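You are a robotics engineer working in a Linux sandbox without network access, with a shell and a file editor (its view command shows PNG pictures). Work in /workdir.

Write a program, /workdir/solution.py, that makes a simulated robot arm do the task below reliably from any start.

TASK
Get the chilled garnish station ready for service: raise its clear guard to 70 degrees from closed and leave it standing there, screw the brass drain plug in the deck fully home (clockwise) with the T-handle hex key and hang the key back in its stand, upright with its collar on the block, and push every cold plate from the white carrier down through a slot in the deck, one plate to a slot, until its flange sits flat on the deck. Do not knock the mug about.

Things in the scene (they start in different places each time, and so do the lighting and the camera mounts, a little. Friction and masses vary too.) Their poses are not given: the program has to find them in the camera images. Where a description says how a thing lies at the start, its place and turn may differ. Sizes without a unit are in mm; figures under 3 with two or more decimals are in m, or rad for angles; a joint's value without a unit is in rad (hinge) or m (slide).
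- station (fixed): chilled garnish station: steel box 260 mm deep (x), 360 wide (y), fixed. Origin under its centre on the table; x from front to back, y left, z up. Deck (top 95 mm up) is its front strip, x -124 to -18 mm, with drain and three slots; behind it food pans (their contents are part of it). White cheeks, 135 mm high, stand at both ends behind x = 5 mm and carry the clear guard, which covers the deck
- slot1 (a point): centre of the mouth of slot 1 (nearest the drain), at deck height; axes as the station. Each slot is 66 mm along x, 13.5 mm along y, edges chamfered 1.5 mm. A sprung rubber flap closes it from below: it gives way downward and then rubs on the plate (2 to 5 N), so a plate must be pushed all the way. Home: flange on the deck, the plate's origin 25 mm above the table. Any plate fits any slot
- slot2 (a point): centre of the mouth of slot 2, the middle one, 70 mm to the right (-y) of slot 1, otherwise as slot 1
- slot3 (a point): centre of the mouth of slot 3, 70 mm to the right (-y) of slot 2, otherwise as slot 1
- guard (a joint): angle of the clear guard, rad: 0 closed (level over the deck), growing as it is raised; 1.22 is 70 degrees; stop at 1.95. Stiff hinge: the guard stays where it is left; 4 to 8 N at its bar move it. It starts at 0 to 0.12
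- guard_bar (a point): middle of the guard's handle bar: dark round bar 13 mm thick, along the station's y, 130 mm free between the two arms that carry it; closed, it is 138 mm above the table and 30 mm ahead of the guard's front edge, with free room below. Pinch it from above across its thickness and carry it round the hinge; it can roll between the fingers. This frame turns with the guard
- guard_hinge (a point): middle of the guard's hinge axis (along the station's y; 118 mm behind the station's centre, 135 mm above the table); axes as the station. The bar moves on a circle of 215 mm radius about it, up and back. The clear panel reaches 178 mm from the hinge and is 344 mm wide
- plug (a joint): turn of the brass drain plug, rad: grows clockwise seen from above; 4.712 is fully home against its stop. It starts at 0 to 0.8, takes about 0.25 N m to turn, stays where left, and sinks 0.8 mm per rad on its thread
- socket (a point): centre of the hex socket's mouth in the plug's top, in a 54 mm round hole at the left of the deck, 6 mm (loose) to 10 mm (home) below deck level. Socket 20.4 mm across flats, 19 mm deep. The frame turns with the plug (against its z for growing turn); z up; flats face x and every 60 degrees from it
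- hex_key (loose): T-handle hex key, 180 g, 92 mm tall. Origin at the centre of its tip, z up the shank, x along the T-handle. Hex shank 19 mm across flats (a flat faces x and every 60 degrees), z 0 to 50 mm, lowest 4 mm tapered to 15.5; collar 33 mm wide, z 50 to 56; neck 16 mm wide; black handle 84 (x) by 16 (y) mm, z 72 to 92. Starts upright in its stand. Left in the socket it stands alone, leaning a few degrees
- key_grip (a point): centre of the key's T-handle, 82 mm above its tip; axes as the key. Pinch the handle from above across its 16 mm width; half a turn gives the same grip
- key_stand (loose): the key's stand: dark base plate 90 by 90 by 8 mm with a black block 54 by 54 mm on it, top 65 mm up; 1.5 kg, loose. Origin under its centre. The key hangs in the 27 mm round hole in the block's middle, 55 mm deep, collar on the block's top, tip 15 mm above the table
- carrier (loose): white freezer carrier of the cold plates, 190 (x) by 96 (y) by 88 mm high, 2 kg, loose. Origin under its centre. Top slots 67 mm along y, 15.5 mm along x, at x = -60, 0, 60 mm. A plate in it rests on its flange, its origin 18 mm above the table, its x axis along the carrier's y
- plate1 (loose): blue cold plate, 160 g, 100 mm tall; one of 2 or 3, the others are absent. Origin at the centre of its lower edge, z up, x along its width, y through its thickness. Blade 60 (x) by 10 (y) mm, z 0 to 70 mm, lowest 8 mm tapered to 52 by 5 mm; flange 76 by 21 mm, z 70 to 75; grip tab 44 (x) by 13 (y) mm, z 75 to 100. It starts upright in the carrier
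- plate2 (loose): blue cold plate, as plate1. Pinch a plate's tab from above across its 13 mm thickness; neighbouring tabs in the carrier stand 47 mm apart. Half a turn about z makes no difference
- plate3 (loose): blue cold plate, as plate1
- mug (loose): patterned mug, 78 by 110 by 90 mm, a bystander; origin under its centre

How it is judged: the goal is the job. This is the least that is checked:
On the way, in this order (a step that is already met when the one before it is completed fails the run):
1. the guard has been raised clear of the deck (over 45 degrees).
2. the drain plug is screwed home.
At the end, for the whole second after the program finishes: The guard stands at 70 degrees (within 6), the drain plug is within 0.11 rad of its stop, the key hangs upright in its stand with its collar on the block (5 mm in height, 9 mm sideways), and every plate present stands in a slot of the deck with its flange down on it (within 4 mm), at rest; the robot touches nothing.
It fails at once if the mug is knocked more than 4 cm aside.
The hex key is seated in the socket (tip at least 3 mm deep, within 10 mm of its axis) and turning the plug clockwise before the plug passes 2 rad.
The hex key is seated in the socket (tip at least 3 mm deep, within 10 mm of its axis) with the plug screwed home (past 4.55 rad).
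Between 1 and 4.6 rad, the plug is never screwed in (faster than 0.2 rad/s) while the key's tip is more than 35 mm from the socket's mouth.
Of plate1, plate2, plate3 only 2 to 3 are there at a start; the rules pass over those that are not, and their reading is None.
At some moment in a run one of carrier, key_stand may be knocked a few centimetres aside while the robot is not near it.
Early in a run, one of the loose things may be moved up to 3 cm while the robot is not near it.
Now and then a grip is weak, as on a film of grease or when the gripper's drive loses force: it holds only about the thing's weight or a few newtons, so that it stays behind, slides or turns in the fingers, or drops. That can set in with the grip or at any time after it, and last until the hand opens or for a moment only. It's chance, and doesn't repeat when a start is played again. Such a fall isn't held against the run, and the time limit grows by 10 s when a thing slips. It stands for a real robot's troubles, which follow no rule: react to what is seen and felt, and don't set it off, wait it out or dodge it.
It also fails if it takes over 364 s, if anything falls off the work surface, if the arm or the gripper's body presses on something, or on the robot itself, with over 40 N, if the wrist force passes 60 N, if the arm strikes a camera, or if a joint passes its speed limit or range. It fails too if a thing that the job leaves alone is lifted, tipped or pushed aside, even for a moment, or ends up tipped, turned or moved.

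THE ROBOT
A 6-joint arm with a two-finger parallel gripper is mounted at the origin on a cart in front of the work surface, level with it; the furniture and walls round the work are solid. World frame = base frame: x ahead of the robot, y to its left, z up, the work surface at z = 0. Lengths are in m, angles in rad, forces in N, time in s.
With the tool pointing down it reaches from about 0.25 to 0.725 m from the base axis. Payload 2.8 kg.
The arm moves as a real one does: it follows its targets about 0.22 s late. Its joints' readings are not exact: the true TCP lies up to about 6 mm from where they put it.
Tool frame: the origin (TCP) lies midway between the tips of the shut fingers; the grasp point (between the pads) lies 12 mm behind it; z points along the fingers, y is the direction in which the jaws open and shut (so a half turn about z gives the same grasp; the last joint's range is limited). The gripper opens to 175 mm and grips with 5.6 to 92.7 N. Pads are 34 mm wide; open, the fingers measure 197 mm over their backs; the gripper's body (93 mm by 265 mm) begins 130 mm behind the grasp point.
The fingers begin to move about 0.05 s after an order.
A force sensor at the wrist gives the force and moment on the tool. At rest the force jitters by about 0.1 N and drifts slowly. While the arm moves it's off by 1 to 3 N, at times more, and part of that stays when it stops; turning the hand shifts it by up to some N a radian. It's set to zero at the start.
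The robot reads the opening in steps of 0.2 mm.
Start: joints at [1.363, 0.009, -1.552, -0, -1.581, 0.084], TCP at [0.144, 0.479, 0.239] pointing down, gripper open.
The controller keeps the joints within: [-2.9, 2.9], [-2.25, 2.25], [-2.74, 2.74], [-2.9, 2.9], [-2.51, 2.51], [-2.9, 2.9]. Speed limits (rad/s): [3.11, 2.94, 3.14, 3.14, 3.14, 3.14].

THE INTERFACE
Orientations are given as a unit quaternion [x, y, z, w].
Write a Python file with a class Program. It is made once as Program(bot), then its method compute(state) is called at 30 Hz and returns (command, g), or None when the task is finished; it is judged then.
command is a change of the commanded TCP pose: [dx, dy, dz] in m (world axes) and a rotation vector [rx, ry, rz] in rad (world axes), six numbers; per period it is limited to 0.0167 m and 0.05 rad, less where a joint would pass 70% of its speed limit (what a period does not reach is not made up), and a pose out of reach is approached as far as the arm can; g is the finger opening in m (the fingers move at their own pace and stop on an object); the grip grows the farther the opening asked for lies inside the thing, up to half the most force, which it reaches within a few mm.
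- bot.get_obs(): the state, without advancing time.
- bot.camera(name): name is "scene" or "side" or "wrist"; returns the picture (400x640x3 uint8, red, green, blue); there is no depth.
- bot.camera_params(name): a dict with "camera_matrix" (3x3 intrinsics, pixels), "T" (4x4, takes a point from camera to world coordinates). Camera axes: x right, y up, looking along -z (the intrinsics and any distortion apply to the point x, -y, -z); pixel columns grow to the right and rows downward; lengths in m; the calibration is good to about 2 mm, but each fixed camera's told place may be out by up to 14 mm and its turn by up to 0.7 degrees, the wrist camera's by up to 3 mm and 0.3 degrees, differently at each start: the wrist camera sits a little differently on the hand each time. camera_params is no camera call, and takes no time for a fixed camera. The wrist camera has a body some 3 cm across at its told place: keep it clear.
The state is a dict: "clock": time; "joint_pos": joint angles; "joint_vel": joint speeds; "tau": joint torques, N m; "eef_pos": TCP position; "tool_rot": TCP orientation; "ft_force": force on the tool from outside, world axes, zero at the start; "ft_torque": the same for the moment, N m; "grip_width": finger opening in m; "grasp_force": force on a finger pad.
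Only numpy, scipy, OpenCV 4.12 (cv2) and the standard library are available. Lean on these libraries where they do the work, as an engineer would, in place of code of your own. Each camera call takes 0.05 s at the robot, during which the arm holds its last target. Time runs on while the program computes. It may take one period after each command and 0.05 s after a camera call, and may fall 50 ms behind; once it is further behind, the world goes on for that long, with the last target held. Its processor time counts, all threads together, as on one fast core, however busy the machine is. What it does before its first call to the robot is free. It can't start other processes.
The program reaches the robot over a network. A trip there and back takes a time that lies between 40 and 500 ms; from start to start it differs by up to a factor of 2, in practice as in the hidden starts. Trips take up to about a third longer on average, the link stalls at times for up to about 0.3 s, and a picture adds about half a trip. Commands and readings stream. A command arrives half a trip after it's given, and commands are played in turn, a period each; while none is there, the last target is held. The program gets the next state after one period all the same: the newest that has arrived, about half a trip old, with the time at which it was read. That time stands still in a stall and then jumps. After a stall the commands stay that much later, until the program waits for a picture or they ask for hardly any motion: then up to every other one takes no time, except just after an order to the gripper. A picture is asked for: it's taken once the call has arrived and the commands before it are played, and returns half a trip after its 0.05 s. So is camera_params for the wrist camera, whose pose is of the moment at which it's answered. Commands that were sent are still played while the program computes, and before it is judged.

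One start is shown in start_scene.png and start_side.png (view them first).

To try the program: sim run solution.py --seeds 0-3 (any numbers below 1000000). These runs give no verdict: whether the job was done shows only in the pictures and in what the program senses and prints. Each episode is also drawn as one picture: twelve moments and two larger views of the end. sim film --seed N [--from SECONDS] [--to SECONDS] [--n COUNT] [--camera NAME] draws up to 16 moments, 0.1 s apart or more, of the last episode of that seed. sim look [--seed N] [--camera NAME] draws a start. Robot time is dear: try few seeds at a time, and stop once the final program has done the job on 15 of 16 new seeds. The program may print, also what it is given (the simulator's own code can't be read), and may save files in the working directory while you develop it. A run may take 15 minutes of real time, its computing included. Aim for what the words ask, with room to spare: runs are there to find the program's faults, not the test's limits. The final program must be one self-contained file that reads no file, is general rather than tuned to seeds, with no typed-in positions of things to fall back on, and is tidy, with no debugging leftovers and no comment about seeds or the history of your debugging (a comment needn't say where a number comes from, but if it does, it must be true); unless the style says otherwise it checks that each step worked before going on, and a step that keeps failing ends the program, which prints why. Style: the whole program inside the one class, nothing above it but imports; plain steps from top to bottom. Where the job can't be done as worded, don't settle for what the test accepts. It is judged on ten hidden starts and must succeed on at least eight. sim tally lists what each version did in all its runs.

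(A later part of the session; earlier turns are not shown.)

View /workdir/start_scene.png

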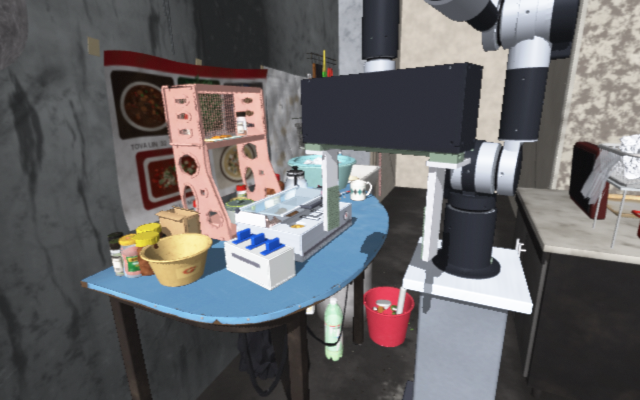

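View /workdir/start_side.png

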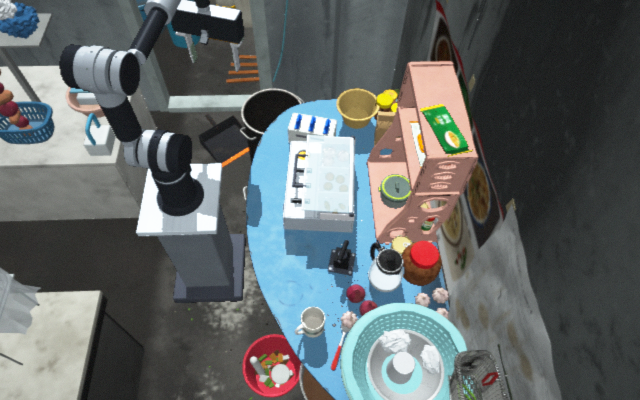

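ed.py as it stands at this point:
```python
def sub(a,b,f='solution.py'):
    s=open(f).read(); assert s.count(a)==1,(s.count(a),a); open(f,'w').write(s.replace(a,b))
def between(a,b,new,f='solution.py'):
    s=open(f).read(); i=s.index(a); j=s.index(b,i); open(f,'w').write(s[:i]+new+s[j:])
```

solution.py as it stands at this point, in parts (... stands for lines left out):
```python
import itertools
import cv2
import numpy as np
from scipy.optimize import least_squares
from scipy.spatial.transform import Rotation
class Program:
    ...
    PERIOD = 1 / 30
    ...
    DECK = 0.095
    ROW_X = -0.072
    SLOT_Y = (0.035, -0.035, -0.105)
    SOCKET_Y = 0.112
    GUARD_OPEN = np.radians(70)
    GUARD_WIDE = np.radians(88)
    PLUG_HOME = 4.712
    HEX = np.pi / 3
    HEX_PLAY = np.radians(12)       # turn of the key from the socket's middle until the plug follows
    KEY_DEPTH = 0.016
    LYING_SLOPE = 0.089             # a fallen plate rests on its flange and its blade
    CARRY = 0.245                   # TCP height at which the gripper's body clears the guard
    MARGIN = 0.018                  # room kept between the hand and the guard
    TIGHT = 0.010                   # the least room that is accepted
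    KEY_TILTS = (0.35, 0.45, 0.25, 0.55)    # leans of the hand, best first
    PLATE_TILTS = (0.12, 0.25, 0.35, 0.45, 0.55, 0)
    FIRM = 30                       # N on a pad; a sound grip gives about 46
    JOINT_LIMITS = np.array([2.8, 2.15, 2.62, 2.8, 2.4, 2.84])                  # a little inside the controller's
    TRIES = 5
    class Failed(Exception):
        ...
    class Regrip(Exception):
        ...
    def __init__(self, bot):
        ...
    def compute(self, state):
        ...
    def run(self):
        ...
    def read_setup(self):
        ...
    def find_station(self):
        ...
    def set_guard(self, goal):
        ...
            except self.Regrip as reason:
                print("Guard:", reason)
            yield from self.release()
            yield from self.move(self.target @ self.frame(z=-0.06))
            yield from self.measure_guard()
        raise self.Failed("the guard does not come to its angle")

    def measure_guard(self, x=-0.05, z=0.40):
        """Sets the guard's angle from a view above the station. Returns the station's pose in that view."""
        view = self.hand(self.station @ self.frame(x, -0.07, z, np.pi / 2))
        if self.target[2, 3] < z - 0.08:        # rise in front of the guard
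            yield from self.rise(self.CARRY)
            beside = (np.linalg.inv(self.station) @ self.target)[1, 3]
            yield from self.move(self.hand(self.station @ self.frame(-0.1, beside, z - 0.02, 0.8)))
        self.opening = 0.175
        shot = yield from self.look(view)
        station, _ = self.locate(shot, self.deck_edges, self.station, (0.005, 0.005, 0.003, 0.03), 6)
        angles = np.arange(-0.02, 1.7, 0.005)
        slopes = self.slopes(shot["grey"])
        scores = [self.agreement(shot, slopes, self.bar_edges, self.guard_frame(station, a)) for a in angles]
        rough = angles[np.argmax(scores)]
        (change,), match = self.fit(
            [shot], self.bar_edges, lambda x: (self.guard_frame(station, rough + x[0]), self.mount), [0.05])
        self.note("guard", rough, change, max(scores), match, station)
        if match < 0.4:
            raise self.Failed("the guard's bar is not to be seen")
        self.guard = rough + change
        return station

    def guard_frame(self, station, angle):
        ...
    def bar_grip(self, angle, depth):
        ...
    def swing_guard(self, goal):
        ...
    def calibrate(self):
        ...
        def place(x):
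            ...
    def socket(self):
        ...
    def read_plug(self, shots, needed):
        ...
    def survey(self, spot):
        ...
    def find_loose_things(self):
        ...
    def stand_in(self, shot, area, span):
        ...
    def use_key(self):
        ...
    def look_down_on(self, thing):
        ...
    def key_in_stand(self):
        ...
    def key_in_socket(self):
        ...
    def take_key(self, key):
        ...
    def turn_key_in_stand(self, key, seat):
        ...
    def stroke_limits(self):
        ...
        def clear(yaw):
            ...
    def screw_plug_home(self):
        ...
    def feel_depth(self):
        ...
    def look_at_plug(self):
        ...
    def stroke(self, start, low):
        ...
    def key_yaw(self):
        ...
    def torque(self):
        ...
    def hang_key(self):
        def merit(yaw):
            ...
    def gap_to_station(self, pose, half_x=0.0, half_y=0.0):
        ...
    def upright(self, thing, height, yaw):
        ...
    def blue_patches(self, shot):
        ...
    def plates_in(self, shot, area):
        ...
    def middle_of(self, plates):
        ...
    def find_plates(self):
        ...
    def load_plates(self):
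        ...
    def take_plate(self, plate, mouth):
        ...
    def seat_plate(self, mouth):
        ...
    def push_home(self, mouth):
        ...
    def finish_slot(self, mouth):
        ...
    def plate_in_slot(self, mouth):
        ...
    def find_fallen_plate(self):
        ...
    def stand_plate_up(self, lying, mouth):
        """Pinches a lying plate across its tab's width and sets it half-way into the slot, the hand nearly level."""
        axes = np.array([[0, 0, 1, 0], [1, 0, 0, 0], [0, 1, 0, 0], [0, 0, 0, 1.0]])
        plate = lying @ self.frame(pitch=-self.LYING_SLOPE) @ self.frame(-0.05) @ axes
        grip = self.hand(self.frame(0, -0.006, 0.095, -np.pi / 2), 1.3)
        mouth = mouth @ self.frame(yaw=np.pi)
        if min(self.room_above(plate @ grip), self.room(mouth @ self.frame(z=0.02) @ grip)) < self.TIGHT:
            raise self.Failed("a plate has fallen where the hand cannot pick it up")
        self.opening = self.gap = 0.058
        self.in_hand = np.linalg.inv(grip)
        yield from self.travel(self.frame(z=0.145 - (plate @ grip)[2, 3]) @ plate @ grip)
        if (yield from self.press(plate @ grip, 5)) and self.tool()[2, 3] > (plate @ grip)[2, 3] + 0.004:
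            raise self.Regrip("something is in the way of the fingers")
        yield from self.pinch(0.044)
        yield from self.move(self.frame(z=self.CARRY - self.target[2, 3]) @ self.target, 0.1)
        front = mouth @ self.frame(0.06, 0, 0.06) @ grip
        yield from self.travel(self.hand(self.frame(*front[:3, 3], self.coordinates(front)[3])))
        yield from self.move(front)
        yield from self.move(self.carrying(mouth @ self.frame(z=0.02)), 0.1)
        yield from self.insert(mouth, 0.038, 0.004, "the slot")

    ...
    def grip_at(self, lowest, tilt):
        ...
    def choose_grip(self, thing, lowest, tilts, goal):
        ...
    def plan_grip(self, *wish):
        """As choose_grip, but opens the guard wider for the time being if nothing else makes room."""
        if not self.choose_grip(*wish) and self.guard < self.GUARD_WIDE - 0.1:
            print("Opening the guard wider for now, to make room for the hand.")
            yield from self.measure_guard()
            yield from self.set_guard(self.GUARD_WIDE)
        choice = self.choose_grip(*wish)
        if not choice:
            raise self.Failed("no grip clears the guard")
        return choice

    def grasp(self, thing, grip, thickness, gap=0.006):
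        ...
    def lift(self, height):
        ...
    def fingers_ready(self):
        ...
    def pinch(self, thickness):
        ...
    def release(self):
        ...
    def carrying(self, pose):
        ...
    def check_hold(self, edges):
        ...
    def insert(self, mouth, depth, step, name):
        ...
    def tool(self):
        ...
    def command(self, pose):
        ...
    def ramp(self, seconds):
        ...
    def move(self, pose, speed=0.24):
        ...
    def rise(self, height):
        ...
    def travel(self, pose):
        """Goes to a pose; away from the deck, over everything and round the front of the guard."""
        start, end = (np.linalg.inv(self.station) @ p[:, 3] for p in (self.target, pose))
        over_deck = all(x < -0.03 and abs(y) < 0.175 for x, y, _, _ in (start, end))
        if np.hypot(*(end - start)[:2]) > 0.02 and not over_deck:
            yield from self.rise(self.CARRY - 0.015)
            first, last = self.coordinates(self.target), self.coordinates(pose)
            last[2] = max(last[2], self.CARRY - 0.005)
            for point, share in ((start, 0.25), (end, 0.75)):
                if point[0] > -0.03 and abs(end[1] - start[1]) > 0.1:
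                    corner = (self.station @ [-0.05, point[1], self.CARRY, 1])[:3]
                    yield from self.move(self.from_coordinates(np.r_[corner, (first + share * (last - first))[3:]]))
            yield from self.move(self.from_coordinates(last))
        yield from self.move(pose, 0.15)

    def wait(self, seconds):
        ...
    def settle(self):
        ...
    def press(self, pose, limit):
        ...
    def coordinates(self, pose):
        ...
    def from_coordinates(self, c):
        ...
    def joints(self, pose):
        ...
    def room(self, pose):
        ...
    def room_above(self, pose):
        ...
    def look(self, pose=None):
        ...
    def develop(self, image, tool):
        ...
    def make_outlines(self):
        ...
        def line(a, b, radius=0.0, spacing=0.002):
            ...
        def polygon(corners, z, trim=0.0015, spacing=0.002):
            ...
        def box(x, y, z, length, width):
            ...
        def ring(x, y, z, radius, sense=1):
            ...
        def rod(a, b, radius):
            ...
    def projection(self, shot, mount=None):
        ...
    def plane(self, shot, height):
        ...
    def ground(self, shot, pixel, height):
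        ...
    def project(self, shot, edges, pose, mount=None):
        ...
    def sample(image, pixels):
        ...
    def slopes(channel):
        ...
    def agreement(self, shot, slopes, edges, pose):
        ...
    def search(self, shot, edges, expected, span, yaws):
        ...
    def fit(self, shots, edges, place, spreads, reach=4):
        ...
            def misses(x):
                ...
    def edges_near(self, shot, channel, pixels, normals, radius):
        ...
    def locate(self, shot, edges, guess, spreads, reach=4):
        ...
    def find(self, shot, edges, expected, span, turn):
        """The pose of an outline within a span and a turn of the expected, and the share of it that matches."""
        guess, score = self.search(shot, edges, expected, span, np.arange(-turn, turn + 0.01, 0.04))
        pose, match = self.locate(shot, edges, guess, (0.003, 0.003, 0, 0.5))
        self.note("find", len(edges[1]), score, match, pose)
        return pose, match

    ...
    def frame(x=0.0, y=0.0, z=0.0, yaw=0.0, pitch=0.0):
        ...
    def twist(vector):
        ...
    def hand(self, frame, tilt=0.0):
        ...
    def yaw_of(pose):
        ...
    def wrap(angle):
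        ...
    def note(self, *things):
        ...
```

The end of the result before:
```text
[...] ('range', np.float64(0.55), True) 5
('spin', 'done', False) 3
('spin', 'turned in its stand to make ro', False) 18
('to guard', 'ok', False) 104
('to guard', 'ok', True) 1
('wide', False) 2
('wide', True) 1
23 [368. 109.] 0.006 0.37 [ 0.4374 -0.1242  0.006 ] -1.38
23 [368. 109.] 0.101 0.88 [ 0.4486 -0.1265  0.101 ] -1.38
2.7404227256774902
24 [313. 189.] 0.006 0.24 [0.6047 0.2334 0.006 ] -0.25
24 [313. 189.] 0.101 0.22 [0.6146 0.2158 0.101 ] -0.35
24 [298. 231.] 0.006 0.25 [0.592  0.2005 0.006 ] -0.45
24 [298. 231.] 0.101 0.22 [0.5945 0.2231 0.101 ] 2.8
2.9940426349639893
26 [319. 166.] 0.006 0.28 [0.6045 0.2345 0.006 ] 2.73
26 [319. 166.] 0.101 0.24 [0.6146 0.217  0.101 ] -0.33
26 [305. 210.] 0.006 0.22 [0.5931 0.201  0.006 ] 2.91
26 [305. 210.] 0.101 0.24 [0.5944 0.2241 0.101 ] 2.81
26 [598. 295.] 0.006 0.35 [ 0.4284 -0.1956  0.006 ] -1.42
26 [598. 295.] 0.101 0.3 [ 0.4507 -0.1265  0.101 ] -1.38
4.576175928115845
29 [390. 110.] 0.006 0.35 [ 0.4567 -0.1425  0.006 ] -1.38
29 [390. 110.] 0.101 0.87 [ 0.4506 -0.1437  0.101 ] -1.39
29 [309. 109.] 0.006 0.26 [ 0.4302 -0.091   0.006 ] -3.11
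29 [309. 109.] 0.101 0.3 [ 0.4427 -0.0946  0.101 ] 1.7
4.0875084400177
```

```bash
cd /workdir; python3 - <<'E'
from ed import *
sub('''        if not self.choose_grip(*wish) and self.guard < self.GUARD_WIDE - 0.1:
            print("Opening the guard wider for now, to make room for the hand.")
            yield from self.measure_guard()
            yield from self.set_guard(self.GUARD_WIDE)
''','''        if not self.choose_grip(*wish):
            yield from self.widen_guard()
''')
sub('''    def measure_guard(self''','''    def widen_guard(self):
        """Makes room for the hand; the guard is brought back to 70 degrees at the end."""
        print("Opening the guard wider for now.")
        yield from self.measure_guard()
        yield from self.set_guard(self.GUARD_WIDE)

    def measure_guard(self''')
sub('''        if min(self.room_above(plate @ grip), self.room(mouth @ self.frame(z=0.02) @ grip)) < self.TIGHT:
''','''        if -1 < self.room_above(plate @ grip) < self.TIGHT:
            yield from self.widen_guard()
        if min(self.room_above(plate @ grip), self.room(mouth @ self.frame(z=0.02) @ grip)) < self.TIGHT:
''')
sub("np.arange(-turn, turn + 0.01, 0.04))","np.arange(-turn, turn + 0.01, max(0.04, turn / 40)))")
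sub('''        over_deck = all(x < -0.03 and abs(y) < 0.175 for x, y, _, _ in (start, end))
''','''        over_deck = all(x < -0.03 and abs(y) < 0.175 and z < 0.3 for x, y, z, _ in (start, end))
''')
sub("abs(end[1] - start[1]) > 0.1:","abs(end[1] - start[1]) > 0.1:")
between("PLAN = {","class Program","""PLAN = {
 '9621': [('seat_plate/travel/move',1,28,.028,15)],
 '9594': [('seat_plate/insert/move',1,1,.028,15)],
 '9632': [('seat_plate/travel/move',2,22,.028,15)],
}
""",'faults.py')
E
cat solution.py devtail.py faults.py > devf.py; time sim run devf.py --seeds 1,2,4,8 > o3.txt; grep -v -E "inserted|find 84|calibr|stroke|hold 1.0|limits" o3.txt
```

```text
seed 1: ran (261.45 s, 3.62 s of it while the program computed)
  peaks (forces smoothed over 0.04 s; joint_speed as a share of its limit): {'wrist_N': 24.85, 'joint_speed': 0.53}
  printed:
    log d/r_9594.pkl trip 0.279
    4.5 #0 station 0.668 0.786 [513.0 -106.1 -0.2 yaw 8.3 tilt 0.0]
    6.9 #1 guard 0.115 0.003 0.610 0.719 [513.7 -105.6 -2.4 yaw 8.1 tilt 0.0]
    20.2 #2 guard 1.225 0.000 0.651 0.781 [513.4 -107.0 -3.0 yaw 8.0 tilt 0.0]
    35.5 #5 plug 0.988 [-0.1 0.0 0.0 yaw -5.2 tilt 0.0]
    35.5 #5 plug is 0.491
    40.2 #6 find 90 0.767 0.767 [685.3 183.9 15.2 yaw 70.3 tilt 0.0]
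    40.2 #6 find 90 0.793 1.000 [629.4 203.4 15.2 yaw 70.3 tilt 0.0]
    40.2 #6 find 90 0.803 1.000 [573.8 223.5 15.2 yaw 70.3 tilt 0.0]
    44.5 #7 stand 0.748 0.849 [504.6 -405.0 -2.8 yaw 31.8 tilt 0.0]
    46.8 #8 stand 0.644 0.853 [505.5 -405.6 -2.8 yaw 32.0 tilt 0.0]
    46.8 #8 find 122 0.698 0.828 [504.8 -403.7 12.2 yaw 7.6 tilt 0.0]
    46.8 #8 grip 0.018 [504.8 -403.7 12.2 yaw 7.6 tilt 0.0] [4.4 0.0 68.8 yaw 0.0 tilt 20.1]
    46.8 #8 grip 0.018 [504.8 -403.7 12.2 yaw 7.6 tilt 0.0] [4.4 0.0 68.8 yaw 0.0 tilt 20.1]
    46.8 #8 grip 0.018 [504.8 -403.7 12.2 yaw 7.6 tilt 0.0] [4.4 0.0 68.8 yaw 0.0 tilt 20.1]
    49.8 #9 find 122 0.770 0.811 [504.9 -403.7 12.2 yaw 7.7 tilt 0.0]
    103.6 #14 plug 1.000 [-0.6 0.4 0.0 yaw -0.4 tilt 0.0]
    103.6 #14 plug is 4.719
    106.5 #15 stand 0.740 0.809 [503.8 -402.5 -2.8 yaw 31.7 tilt 0.0]
    116.6 #16 hung [1.3 -0.9 -49.7 yaw -0.0 tilt 0.2]
    120.5 #17 stand 0.651 0.831 [504.7 -403.8 -2.8 yaw 31.8 tilt 0.0]
    120.5 #17 find 122 0.717 0.820 [504.8 -403.0 12.2 yaw 8.0 tilt 0.0]
    120.5 #17 grip 0.018 [685.3 183.9 15.2 yaw 70.3 tilt 0.0] [1.4 0.0 80.0 yaw 0.0 tilt 6.9]
    120.5 #17 grip 0.018 [685.3 183.9 15.2 yaw 70.3 tilt 0.0] [1.4 0.0 80.0 yaw 0.0 tilt 6.9]
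    126.5 #18 find 90 0.830 1.000 [687.2 183.3 15.2 yaw 70.3 tilt 0.0]
    134.9 #19 hold 0.964 [-0.5 -0.8 -2.6 yaw -0.1 tilt 0.0]
    134.5 INJECT seat_plate/insert/move
    Plate: it slipped from the fingers
    138.5 #20 in slot 0.222 0.256 [-10.5 -15.6 0.8 yaw -3.2 tilt 0.0]
    142.3 #21 find 90 0.815 1.000 [629.6 203.3 15.2 yaw 70.2 tilt 0.0]
    142.3 #21 find 90 0.846 1.000 [574.2 223.4 15.2 yaw 70.4 tilt 0.0]
    144.0 #22 find 90 0.803 1.000 [629.5 203.5 15.2 yaw 70.3 tilt 0.0]
    144.0 #22 find 90 0.822 1.000 [574.1 223.6 15.2 yaw 70.3 tilt 0.0]
    146.8 #23 find 156 0.284 0.269 [628.9 281.2 5.9 yaw 157.4 tilt 0.0]
    146.8 #23 find 156 0.280 0.250 [594.0 225.9 93.9 yaw 69.7 tilt 0.0]
    146.8 #23 find 156 0.275 0.205 [607.1 269.6 5.9 yaw -116.7 tilt 0.0]
    146.8 #23 find 156 0.303 0.250 [594.0 226.0 93.9 yaw 69.7 tilt 0.0]
    146.8 #23 find 156 0.824 1.000 [445.6 -139.1 100.9 yaw -85.0 tilt 0.0]
    149.9 #24 find 156 0.823 0.929 [446.5 -139.0 100.9 yaw -85.2 tilt 0.0]
    Opening the guard wider for now.
    153.7 #25 guard 1.230 -0.002 0.665 0.794 [513.2 -104.2 -2.2 yaw 7.9 tilt 0.0]
    163.4 #26 guard 1.540 -0.001 0.665 0.719 [513.2 -104.3 -2.6 yaw 7.9 tilt 0.0]
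    198.2 #27 in slot 0.792 1.000 [-1.8 -1.1 -72.2 yaw -0.2 tilt 0.0]
    198.2 #27 grip 0.018 [629.5 203.5 15.2 yaw 70.3 tilt 0.0] [1.4 0.0 80.0 yaw 0.0 tilt 6.9]
    198.2 #27 grip 0.018 [629.5 203.5 15.2 yaw 70.3 tilt 0.0] [1.4 0.0 80.0 yaw 0.0 tilt 6.9]
    203.4 #28 find 90 0.831 1.000 [630.8 202.9 15.2 yaw 70.2 tilt 0.0]
    211.6 #29 hold 0.964 [-0.6 -0.8 -4.5 yaw -0.1 tilt 0.0]
    218.9 #29 seated True [0.7 -0.3 -66.2 yaw -0.0 tilt 0.1]
    222.3 #30 in slot 0.827 1.000 [-0.5 -1.8 -69.7 yaw -0.1 tilt 0.0]
    222.3 #30 grip 0.018 [574.1 223.6 15.2 yaw 70.3 tilt 0.0] [1.4 0.0 80.0 yaw 0.0 tilt 6.9]
    222.3 #30 grip 0.018 [574.1 223.6 15.2 yaw 70.3 tilt 0.0] [1.4 0.0 80.0 yaw 0.0 tilt 6.9]
    226.9 #31 find 90 0.837 1.000 [575.3 223.1 15.2 yaw 70.2 tilt 0.0]
    235.2 #32 hold 0.964 [-0.3 -0.5 -2.0 yaw -0.0 tilt 0.0]
    243.3 #32 seated True [1.0 -0.4 -69.0 yaw -0.0 tilt 0.2]
    246.6 #33 in slot 0.823 1.000 [-0.2 -1.4 -71.4 yaw -0.2 tilt 0.0]
    250.6 #34 guard 1.530 0.001 0.620 0.675 [513.4 -104.8 0.6 yaw 7.8 tilt 0.0]
    259.9 #35 guard 1.240 -0.002 0.676 0.775 [513.3 -105.1 0.7 yaw 7.7 tilt 0.0]
    The station is ready.
    cpu 16.0
seed 2: ran (185.15 s, 2.89 s of it while the program computed)
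  peaks (forces smoothed over 0.04 s; joint_speed as a share of its limit): {'wrist_N': 22.88, 'joint_speed': 0.5}
  printed:
    log d/r_9632.pkl trip 0.192
    4.1 #0 station 0.732 0.826 [553.5 -71.7 -1.8 yaw -6.7 tilt 0.0]
    6.1 #1 guard 0.045 0.004 0.526 0.781 [553.0 -71.6 -3.0 yaw -6.8 tilt 0.0]
    18.9 #2 guard 1.215 -0.002 0.638 0.775 [552.9 -72.2 -3.7 yaw -6.9 tilt 0.0]
    32.9 #5 plug 1.000 [0.7 -0.6 0.0 yaw -6.4 tilt 0.0]
    32.9 #5 plug is 0.513
    36.8 #6 find 90 0.853 1.000 [485.6 256.6 15.1 yaw -68.5 tilt 0.0]
    36.8 #6 find 90 0.872 1.000 [430.8 233.7 15.1 yaw -68.4 tilt 0.0]
    36.8 #6 find 90 0.850 0.767 [375.1 211.8 15.1 yaw -68.4 tilt 0.0]
    41.0 #7 stand 0.770 0.787 [484.4 -374.0 -2.9 yaw -29.9 tilt 0.0]
    43.2 #8 stand 0.756 0.827 [484.0 -373.6 -2.9 yaw -30.0 tilt 0.0]
    43.2 #8 find 122 0.828 0.869 [484.3 -373.3 12.1 yaw 5.6 tilt 0.0]
    43.2 #8 grip 0.018 [484.3 -373.3 12.1 yaw 5.6 tilt 0.0] [4.4 0.0 68.8 yaw 0.0 tilt 20.1]
    43.2 #8 grip 0.018 [484.3 -373.3 12.1 yaw 5.6 tilt 0.0] [4.4 0.0 68.8 yaw 0.0 tilt 20.1]
    43.2 #8 grip 0.018 [484.3 -373.3 12.1 yaw 5.6 tilt 0.0] [4.4 0.0 68.8 yaw 0.0 tilt 20.1]
    46.1 #9 find 122 0.855 0.877 [484.3 -372.5 12.1 yaw 5.6 tilt 0.0]
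    95.9 #14 plug 1.000 [-0.5 -0.4 0.0 yaw -0.6 tilt 0.0]
    95.9 #14 plug is 4.723
    98.7 #15 stand 0.545 0.772 [456.9 -339.6 -2.9 yaw -29.9 tilt 0.0]
    107.4 #16 hung [1.8 -0.8 -49.4 yaw -0.0 tilt 0.2]
    110.8 #17 stand 0.654 0.779 [457.1 -340.7 -2.9 yaw -30.0 tilt 0.0]
    110.8 #17 find 122 0.803 0.934 [458.4 -341.0 12.1 yaw -7.3 tilt 0.0]
    110.8 #17 grip 0.018 [485.6 256.6 15.1 yaw 111.5 tilt 0.0] [1.4 0.0 80.0 yaw 0.0 tilt 6.9]
    110.8 #17 grip 0.018 [485.6 256.6 15.1 yaw 111.5 tilt 0.0] [1.4 0.0 80.0 yaw 0.0 tilt 6.9]
    116.5 #18 find 90 0.869 1.000 [485.1 257.9 15.1 yaw 111.7 tilt 0.0]
    124.5 #19 hold 0.964 [-0.2 -0.0 -2.6 yaw -0.0 tilt 0.0]
    131.8 #19 seated True [0.6 -0.2 -69.3 yaw -0.0 tilt 0.1]
    134.7 #20 in slot 0.885 1.000 [0.0 -1.9 -70.1 yaw 0.1 tilt 0.0]
    134.7 #20 grip 0.018 [430.8 233.7 15.1 yaw 111.6 tilt 0.0] [1.4 0.0 80.0 yaw 0.0 tilt 6.9]
    134.7 #20 grip 0.018 [430.8 233.7 15.1 yaw 111.6 tilt 0.0] [1.4 0.0 80.0 yaw 0.0 tilt 6.9]
    139.3 #21 find 90 0.871 1.000 [430.1 234.7 15.1 yaw 111.8 tilt 0.0]
    144.0 INJECT seat_plate/travel/move
    Plate: it slipped from the fingers
    148.3 #22 find 90 0.734 0.644 [478.5 188.5 15.1 yaw 21.9 tilt 0.0]
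    148.3 #22 find 90 0.860 1.000 [375.1 211.3 15.1 yaw -68.4 tilt 0.0]
    148.3 #22 grip 0.018 [478.5 188.5 15.1 yaw 21.9 tilt 0.0] [1.4 0.0 80.0 yaw 0.0 tilt 6.9]
    148.3 #22 grip 0.018 [478.5 188.5 15.1 yaw 21.9 tilt 0.0] [1.4 0.0 80.0 yaw 0.0 tilt 6.9]
    151.0 #23 find 90 0.440 0.444 [480.2 187.7 15.1 yaw 22.5 tilt 0.0]
    Plate: it is no longer where it was seen
    154.8 #24 find 90 0.673 0.489 [478.4 187.2 15.1 yaw 22.0 tilt 0.0]
    154.8 #24 find 90 0.854 1.000 [375.2 211.0 15.1 yaw -68.5 tilt 0.0]
    154.8 #24 grip 0.018 [478.4 187.2 15.1 yaw 22.0 tilt 0.0] [1.4 0.0 80.0 yaw 0.0 tilt 6.9]
    154.8 #24 grip 0.018 [478.4 187.2 15.1 yaw 22.0 tilt 0.0] [1.4 0.0 80.0 yaw 0.0 tilt 6.9]
    157.4 #25 find 90 0.418 0.456 [480.1 187.9 15.1 yaw 22.7 tilt 0.0]
    Plate: it is no longer where it was seen
    161.2 #26 find 90 0.678 0.489 [478.5 187.3 15.1 yaw 22.0 tilt 0.0]
    161.2 #26 find 90 0.850 1.000 [375.1 211.0 15.1 yaw -68.5 tilt 0.0]
    161.2 #26 grip 0.018 [478.5 187.3 15.1 yaw 22.0 tilt 0.0] [1.4 0.0 80.0 yaw 0.0 tilt 6.9]
    161.2 #26 grip 0.018 [478.5 187.3 15.1 yaw 22.0 tilt 0.0] [1.4 0.0 80.0 yaw 0.0 tilt 6.9]
    163.7 #27 find 90 0.433 0.489 [480.0 187.7 15.1 yaw 23.0 tilt 0.0]
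    Plate: it is no longer where it was seen
    167.5 #28 find 90 0.682 0.489 [478.4 187.3 15.1 yaw 21.9 tilt 0.0]
    167.5 #28 find 90 0.851 1.000 [375.1 211.1 15.1 yaw -68.5 tilt 0.0]
    167.5 #28 grip 0.018 [478.4 187.3 15.1 yaw 21.9 tilt 0.0] [1.4 0.0 80.0 yaw 0.0 tilt 6.9]
    167.5 #28 grip 0.018 [478.4 187.3 15.1 yaw 21.9 tilt 0.0] [1.4 0.0 80.0 yaw 0.0 tilt 6.9]
    170.0 #29 find 90 0.430 0.500 [480.1 187.9 15.1 yaw 22.8 tilt 0.0]
    Plate: it is no longer where it was seen
    173.8 #30 find 90 0.682 0.500 [478.4 187.3 15.1 yaw 21.9 tilt 0.0]
    173.8 #30 find 90 0.851 1.000 [375.1 211.1 15.1 yaw -68.5 tilt 0.0]
    173.8 #30 grip 0.018 [478.4 187.3 15.1 yaw 21.9 tilt 0.0] [1.4 0.0 80.0 yaw 0.0 tilt 6.9]
    173.8 #30 grip 0.018 [478.4 187.3 15.1 yaw 21.9 tilt 0.0] [1.4 0.0 80.0 yaw 0.0 tilt 6.9]
    176.4 #31 find 90 0.443 0.489 [480.0 187.8 15.1 yaw 22.7 tilt 0.0]
    Plate: it is no longer where it was seen
    180.1 #32 find 90 0.679 0.500 [478.4 187.2 15.1 yaw 21.9 tilt 0.0]
    180.1 #32 find 90 0.852 1.000 [375.1 211.1 15.1 yaw -68.5 tilt 0.0]
    180.1 #32 grip 0.018 [478.4 187.2 15.1 yaw 21.9 tilt 0.0] [1.4 0.0 80.0 yaw 0.0 tilt 6.9]
    180.1 #32 grip 0.018 [478.4 187.2 15.1 yaw 21.9 tilt 0.0] [1.4 0.0 80.0 yaw 0.0 tilt 6.9]
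    182.7 #33 find 90 0.436 0.467 [480.2 187.8 15.1 yaw 22.9 tilt 0.0]
    Plate: it is no longer where it was seen
    Stopped: the plates keep slipping
    cpu 14.5
seed 4: ran (193.63 s, 2.64 s of it while the program computed)
  peaks (forces smoothed over 0.04 s; joint_speed as a share of its limit): {'wrist_N': 23.42, 'joint_speed': 0.53}
  printed:
    log d/r_9595.pkl trip 0.208
    4.3 #0 station 0.778 0.809 [606.3 -39.1 -6.2 yaw -6.8 tilt 0.0]
    6.2 #1 guard 0.115 0.003 0.643 0.769 [606.4 -38.3 -5.0 yaw -6.6 tilt 0.0]
    18.8 #2 guard 1.215 -0.001 0.714 0.794 [605.9 -39.9 -5.8 yaw -6.8 tilt 0.0]
    32.5 #5 plug 1.000 [0.1 0.1 0.0 yaw 10.3 tilt 0.0]
    32.5 #5 plug is 0.221
    36.8 #6 find 90 0.830 1.000 [523.6 282.5 14.8 yaw -56.4 tilt 0.0]
    36.8 #6 find 90 0.847 0.900 [423.4 216.5 14.8 yaw -56.3 tilt 0.0]
    38.5 #7 find 90 0.837 1.000 [523.6 282.1 14.8 yaw -56.5 tilt 0.0]
    38.5 #7 find 90 0.821 1.000 [423.5 216.4 14.8 yaw -56.2 tilt 0.0]
    42.4 #8 stand 0.767 0.662 [626.7 -325.2 -3.2 yaw 6.1 tilt 0.0]
    44.6 #9 stand 0.782 0.912 [628.8 -326.6 -3.2 yaw 6.2 tilt 0.0]
    44.6 #9 find 122 0.786 0.811 [629.5 -327.3 11.8 yaw -31.8 tilt 0.0]
    44.6 #9 grip 0.018 [629.5 -327.3 11.8 yaw -3.2 tilt 0.0] [7.4 0.0 71.9 yaw 0.0 tilt 31.5]
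    44.6 #9 grip 0.018 [629.5 -327.3 11.8 yaw 25.5 tilt 0.0] [4.4 0.0 68.8 yaw 0.0 tilt 20.1]
    44.6 #9 grip 0.018 [629.5 -327.3 11.8 yaw 90.9 tilt 0.0] [3.1 0.0 67.2 yaw 0.0 tilt 14.3]
    44.6 #9 grip 0.018 [629.5 -327.3 11.8 yaw 54.1 tilt 0.0] [4.4 0.0 68.8 yaw 0.0 tilt 20.1]
    44.6 #9 grip 0.018 [629.5 -327.3 11.8 yaw 62.2 tilt 0.0] [4.4 0.0 68.8 yaw 0.0 tilt 20.1]
    Key: turned in its stand to make room for the hand
    57.4 #10 stand 0.699 0.853 [628.8 -326.7 -3.2 yaw 6.1 tilt 0.0]
    57.4 #10 find 122 0.798 0.787 [628.7 -326.9 11.8 yaw -6.7 tilt 0.0]
    57.4 #10 grip 0.018 [628.7 -326.9 11.8 yaw -6.7 tilt 0.0] [7.4 0.0 71.9 yaw 0.0 tilt 31.5]
    57.4 #10 grip 0.018 [628.7 -326.9 11.8 yaw -6.7 tilt 0.0] [7.4 0.0 71.9 yaw 0.0 tilt 31.5]
    57.4 #10 grip 0.018 [628.7 -326.9 11.8 yaw -6.7 tilt 0.0] [7.4 0.0 71.9 yaw 0.0 tilt 31.5]
    60.4 #11 find 122 0.765 0.779 [628.6 -326.7 11.8 yaw -6.7 tilt 0.0]
    122.7 #17 plug 0.679 [0.6 0.2 0.0 yaw -0.0 tilt 0.0]
    124.7 #18 plug 1.000 [0.2 -0.0 0.0 yaw 0.5 tilt 0.0]
    124.7 #18 plug is 4.704
    128.3 #19 stand 0.759 0.710 [626.8 -324.9 -3.2 yaw 6.4 tilt 0.0]
    137.6 #20 hung [1.6 -0.8 -49.5 yaw -0.0 tilt 0.2]
    141.4 #21 stand 0.705 0.864 [628.4 -326.5 -3.2 yaw 6.3 tilt 0.0]
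    141.4 #21 find 122 0.798 0.795 [628.4 -326.1 11.8 yaw -7.3 tilt 0.0]
    141.4 #21 grip 0.018 [523.6 282.1 14.8 yaw -56.5 tilt 0.0] [1.4 0.0 80.0 yaw 0.0 tilt 6.9]
    141.4 #21 grip 0.018 [523.6 282.1 14.8 yaw -56.5 tilt 0.0] [1.4 0.0 80.0 yaw 0.0 tilt 6.9]
    146.8 #22 find 90 0.852 1.000 [524.6 281.1 14.8 yaw -56.5 tilt 0.0]
    153.9 #23 hold 0.964 [-0.1 -0.9 -0.8 yaw -0.1 tilt 0.0]
    161.3 #23 seated True [0.5 0.1 -69.4 yaw -0.0 tilt 0.1]
    164.4 #24 in slot 0.857 1.000 [-0.3 -1.7 -71.2 yaw -0.0 tilt 0.0]
    164.4 #24 grip 0.018 [423.5 216.4 14.8 yaw -56.2 tilt 0.0] [1.4 0.0 80.0 yaw 0.0 tilt 6.9]
    164.4 #24 grip 0.018 [423.5 216.4 14.8 yaw -56.2 tilt 0.0] [1.4 0.0 80.0 yaw 0.0 tilt 6.9]
    167.8 #25 find 90 0.849 1.000 [424.1 215.1 14.8 yaw -56.4 tilt 0.0]
    174.8 #26 hold 0.964 [-0.1 -0.8 -0.7 yaw -0.1 tilt 0.0]
    182.5 #26 seated True [0.5 0.0 -70.1 yaw -0.0 tilt 0.1]
    185.5 #27 in slot 0.865 1.000 [-0.3 -1.3 -70.7 yaw -0.2 tilt 0.0]
    192.2 #29 guard 1.220 -0.001 0.712 0.775 [603.9 -39.2 -3.3 yaw -7.2 tilt 0.0]
    The station is ready.
    cpu 12.4
seed 8: ran (250.04 s, 2.98 s of it while the program computed)
  peaks (forces smoothed over 0.04 s; joint_speed as a share of its limit): {'wrist_N': 23.73, 'joint_speed': 0.52}
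  printed:
    log d/r_9621.pkl trip 0.221
    4.4 #0 station 0.725 0.798 [570.2 -56.8 -1.6 yaw 5.2 tilt 0.0]
    6.3 #1 guard 0.060 -0.003 0.647 0.825 [570.3 -55.9 -2.3 yaw 5.2 tilt 0.0]
    19.2 #2 guard 1.215 0.001 0.745 0.806 [570.5 -56.7 -2.4 yaw 5.0 tilt 0.0]
    33.7 #5 plug 1.000 [-0.1 -0.1 0.0 yaw 6.3 tilt 0.0]
    33.7 #5 plug is 0.289
    38.0 #6 stand 0.783 0.750 [620.8 268.7 -3.0 yaw 21.6 tilt 0.0]
    42.1 #7 find 90 0.845 1.000 [532.8 -390.8 15.0 yaw 86.5 tilt 0.0]
    42.1 #7 find 90 0.848 1.000 [472.5 -386.6 15.0 yaw 86.5 tilt 0.0]
    46.9 #8 stand 0.731 0.750 [622.5 268.1 -3.0 yaw 21.6 tilt 0.0]
    46.9 #8 find 122 0.813 0.795 [623.4 271.1 12.0 yaw -49.4 tilt 0.0]
    46.9 #8 grip 0.018 [623.4 271.1 12.0 yaw -49.4 tilt 0.0] [4.4 0.0 68.8 yaw 0.0 tilt 20.1]
    46.9 #8 grip 0.018 [623.4 271.1 12.0 yaw -49.4 tilt 0.0] [4.4 0.0 68.8 yaw 0.0 tilt 20.1]
    46.9 #8 grip 0.018 [623.4 271.1 12.0 yaw -49.4 tilt 0.0] [4.4 0.0 68.8 yaw 0.0 tilt 20.1]
    50.4 #9 find 122 0.816 0.885 [623.7 271.4 12.0 yaw -49.5 tilt 0.0]
    102.3 #14 plug 1.000 [-0.3 0.4 0.0 yaw 0.1 tilt 0.0]
    102.3 #14 plug is 4.710
    104.8 #15 stand 0.654 0.625 [620.7 267.5 -3.0 yaw 21.6 tilt 0.0]
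    114.8 #16 hung [1.7 1.0 -49.8 yaw 0.0 tilt 0.3]
    118.8 #17 stand 0.782 0.809 [622.4 267.9 -3.0 yaw 21.6 tilt 0.0]
    118.8 #17 find 122 0.751 0.877 [622.5 267.6 12.0 yaw -18.1 tilt 0.0]
    118.8 #17 grip 0.018 [532.8 -390.8 15.0 yaw -93.5 tilt 0.0] [1.4 0.0 80.0 yaw 0.0 tilt 6.9]
    118.8 #17 grip 0.018 [532.8 -390.8 15.0 yaw -93.5 tilt 0.0] [1.4 0.0 80.0 yaw 0.0 tilt 6.9]
    124.7 #18 find 90 0.851 1.000 [534.1 -392.2 15.0 yaw -93.5 tilt 0.0]
    129.6 INJECT seat_plate/travel/move
    Plate: it slipped from the fingers
    133.6 #19 find 90 0.377 0.433 [448.5 -287.6 15.0 yaw 10.3 tilt 0.0]
    133.6 #19 find 90 0.851 1.000 [472.5 -386.5 15.0 yaw 86.5 tilt 0.0]
    135.1 #20 find 90 0.357 0.444 [444.9 -287.3 15.0 yaw 10.3 tilt 0.0]
    135.1 #20 find 90 0.853 1.000 [472.4 -386.7 15.0 yaw 86.4 tilt 0.0]
    136.7 #21 find 156 0.816 1.000 [447.8 -277.2 5.7 yaw -167.1 tilt 0.0]
    136.7 #21 find 156 0.360 0.340 [467.0 -286.8 93.7 yaw -167.7 tilt 0.0]
    136.7 #21 find 156 0.241 0.192 [448.1 -398.8 5.7 yaw 78.8 tilt 0.0]
    136.7 #21 find 156 0.268 0.263 [454.2 -372.8 93.7 yaw 86.1 tilt 0.0]
    139.3 #22 find 156 0.847 0.994 [448.9 -278.9 5.7 yaw -167.3 tilt 0.0]
    195.8 #23 in slot 0.878 1.000 [-1.0 -1.0 -44.1 yaw 0.1 tilt 0.0]
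    195.8 #23 grip 0.018 [505.8 -165.6 47.9 yaw 5.1 tilt 0.0] [1.4 0.0 82.0 yaw 0.0 tilt 6.9]
    195.8 #23 grip 0.018 [505.8 -165.6 47.9 yaw 5.1 tilt 0.0] [1.4 0.0 82.0 yaw 0.0 tilt 6.9]
    203.8 #23 seated True [0.7 -0.0 -71.9 yaw 0.0 tilt 0.1]
    206.8 #24 in slot 0.875 0.922 [0.0 -1.2 -71.1 yaw -0.2 tilt 0.0]
    206.8 #24 grip 0.018 [472.4 -386.7 15.0 yaw -93.6 tilt 0.0] [1.4 0.0 80.0 yaw 0.0 tilt 6.9]
    206.8 #24 grip 0.018 [472.4 -386.7 15.0 yaw -93.6 tilt 0.0] [1.4 0.0 80.0 yaw 0.0 tilt 6.9]
    210.9 #25 find 90 0.856 1.000 [473.3 -388.0 15.0 yaw -93.6 tilt 0.0]
    Plate: it slipped from the fingers
    219.3 #26 find 90 0.855 1.000 [471.0 -385.7 15.0 yaw 86.3 tilt 0.0]
    219.3 #26 grip 0.018 [471.0 -385.7 15.0 yaw -93.7 tilt 0.0] [1.4 0.0 80.0 yaw 0.0 tilt 6.9]
    219.3 #26 grip 0.018 [471.0 -385.7 15.0 yaw -93.7 tilt 0.0] [1.4 0.0 80.0 yaw 0.0 tilt 6.9]
    223.1 #27 find 90 0.863 1.000 [472.0 -387.1 15.0 yaw -93.9 tilt 0.0]
    231.0 #28 hold 0.964 [-0.0 -0.8 -1.5 yaw -0.1 tilt 0.0]
    238.5 #28 seated True [0.3 -0.1 -69.2 yaw 0.0 tilt 0.1]
    241.6 #29 in slot 0.875 1.000 [-0.5 -1.7 -70.3 yaw -0.4 tilt 0.0]
    248.6 #31 guard 1.220 0.002 0.688 0.800 [568.3 -55.0 -2.3 yaw 5.0 tilt 0.0]
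    The station is ready.
    cpu 14.6
seed 1 drawn, picture: /workdir/pics/film_28_1.png
seed 2 drawn, picture: /workdir/pics/film_28_2.png
seed 4 drawn, picture: /workdir/pics/film_28_4.png
seed 8 drawn, picture: /workdir/pics/film_28_8.png
4 run

real	13m32.359s
user	0m0.078s
sys	0m0.025s
```

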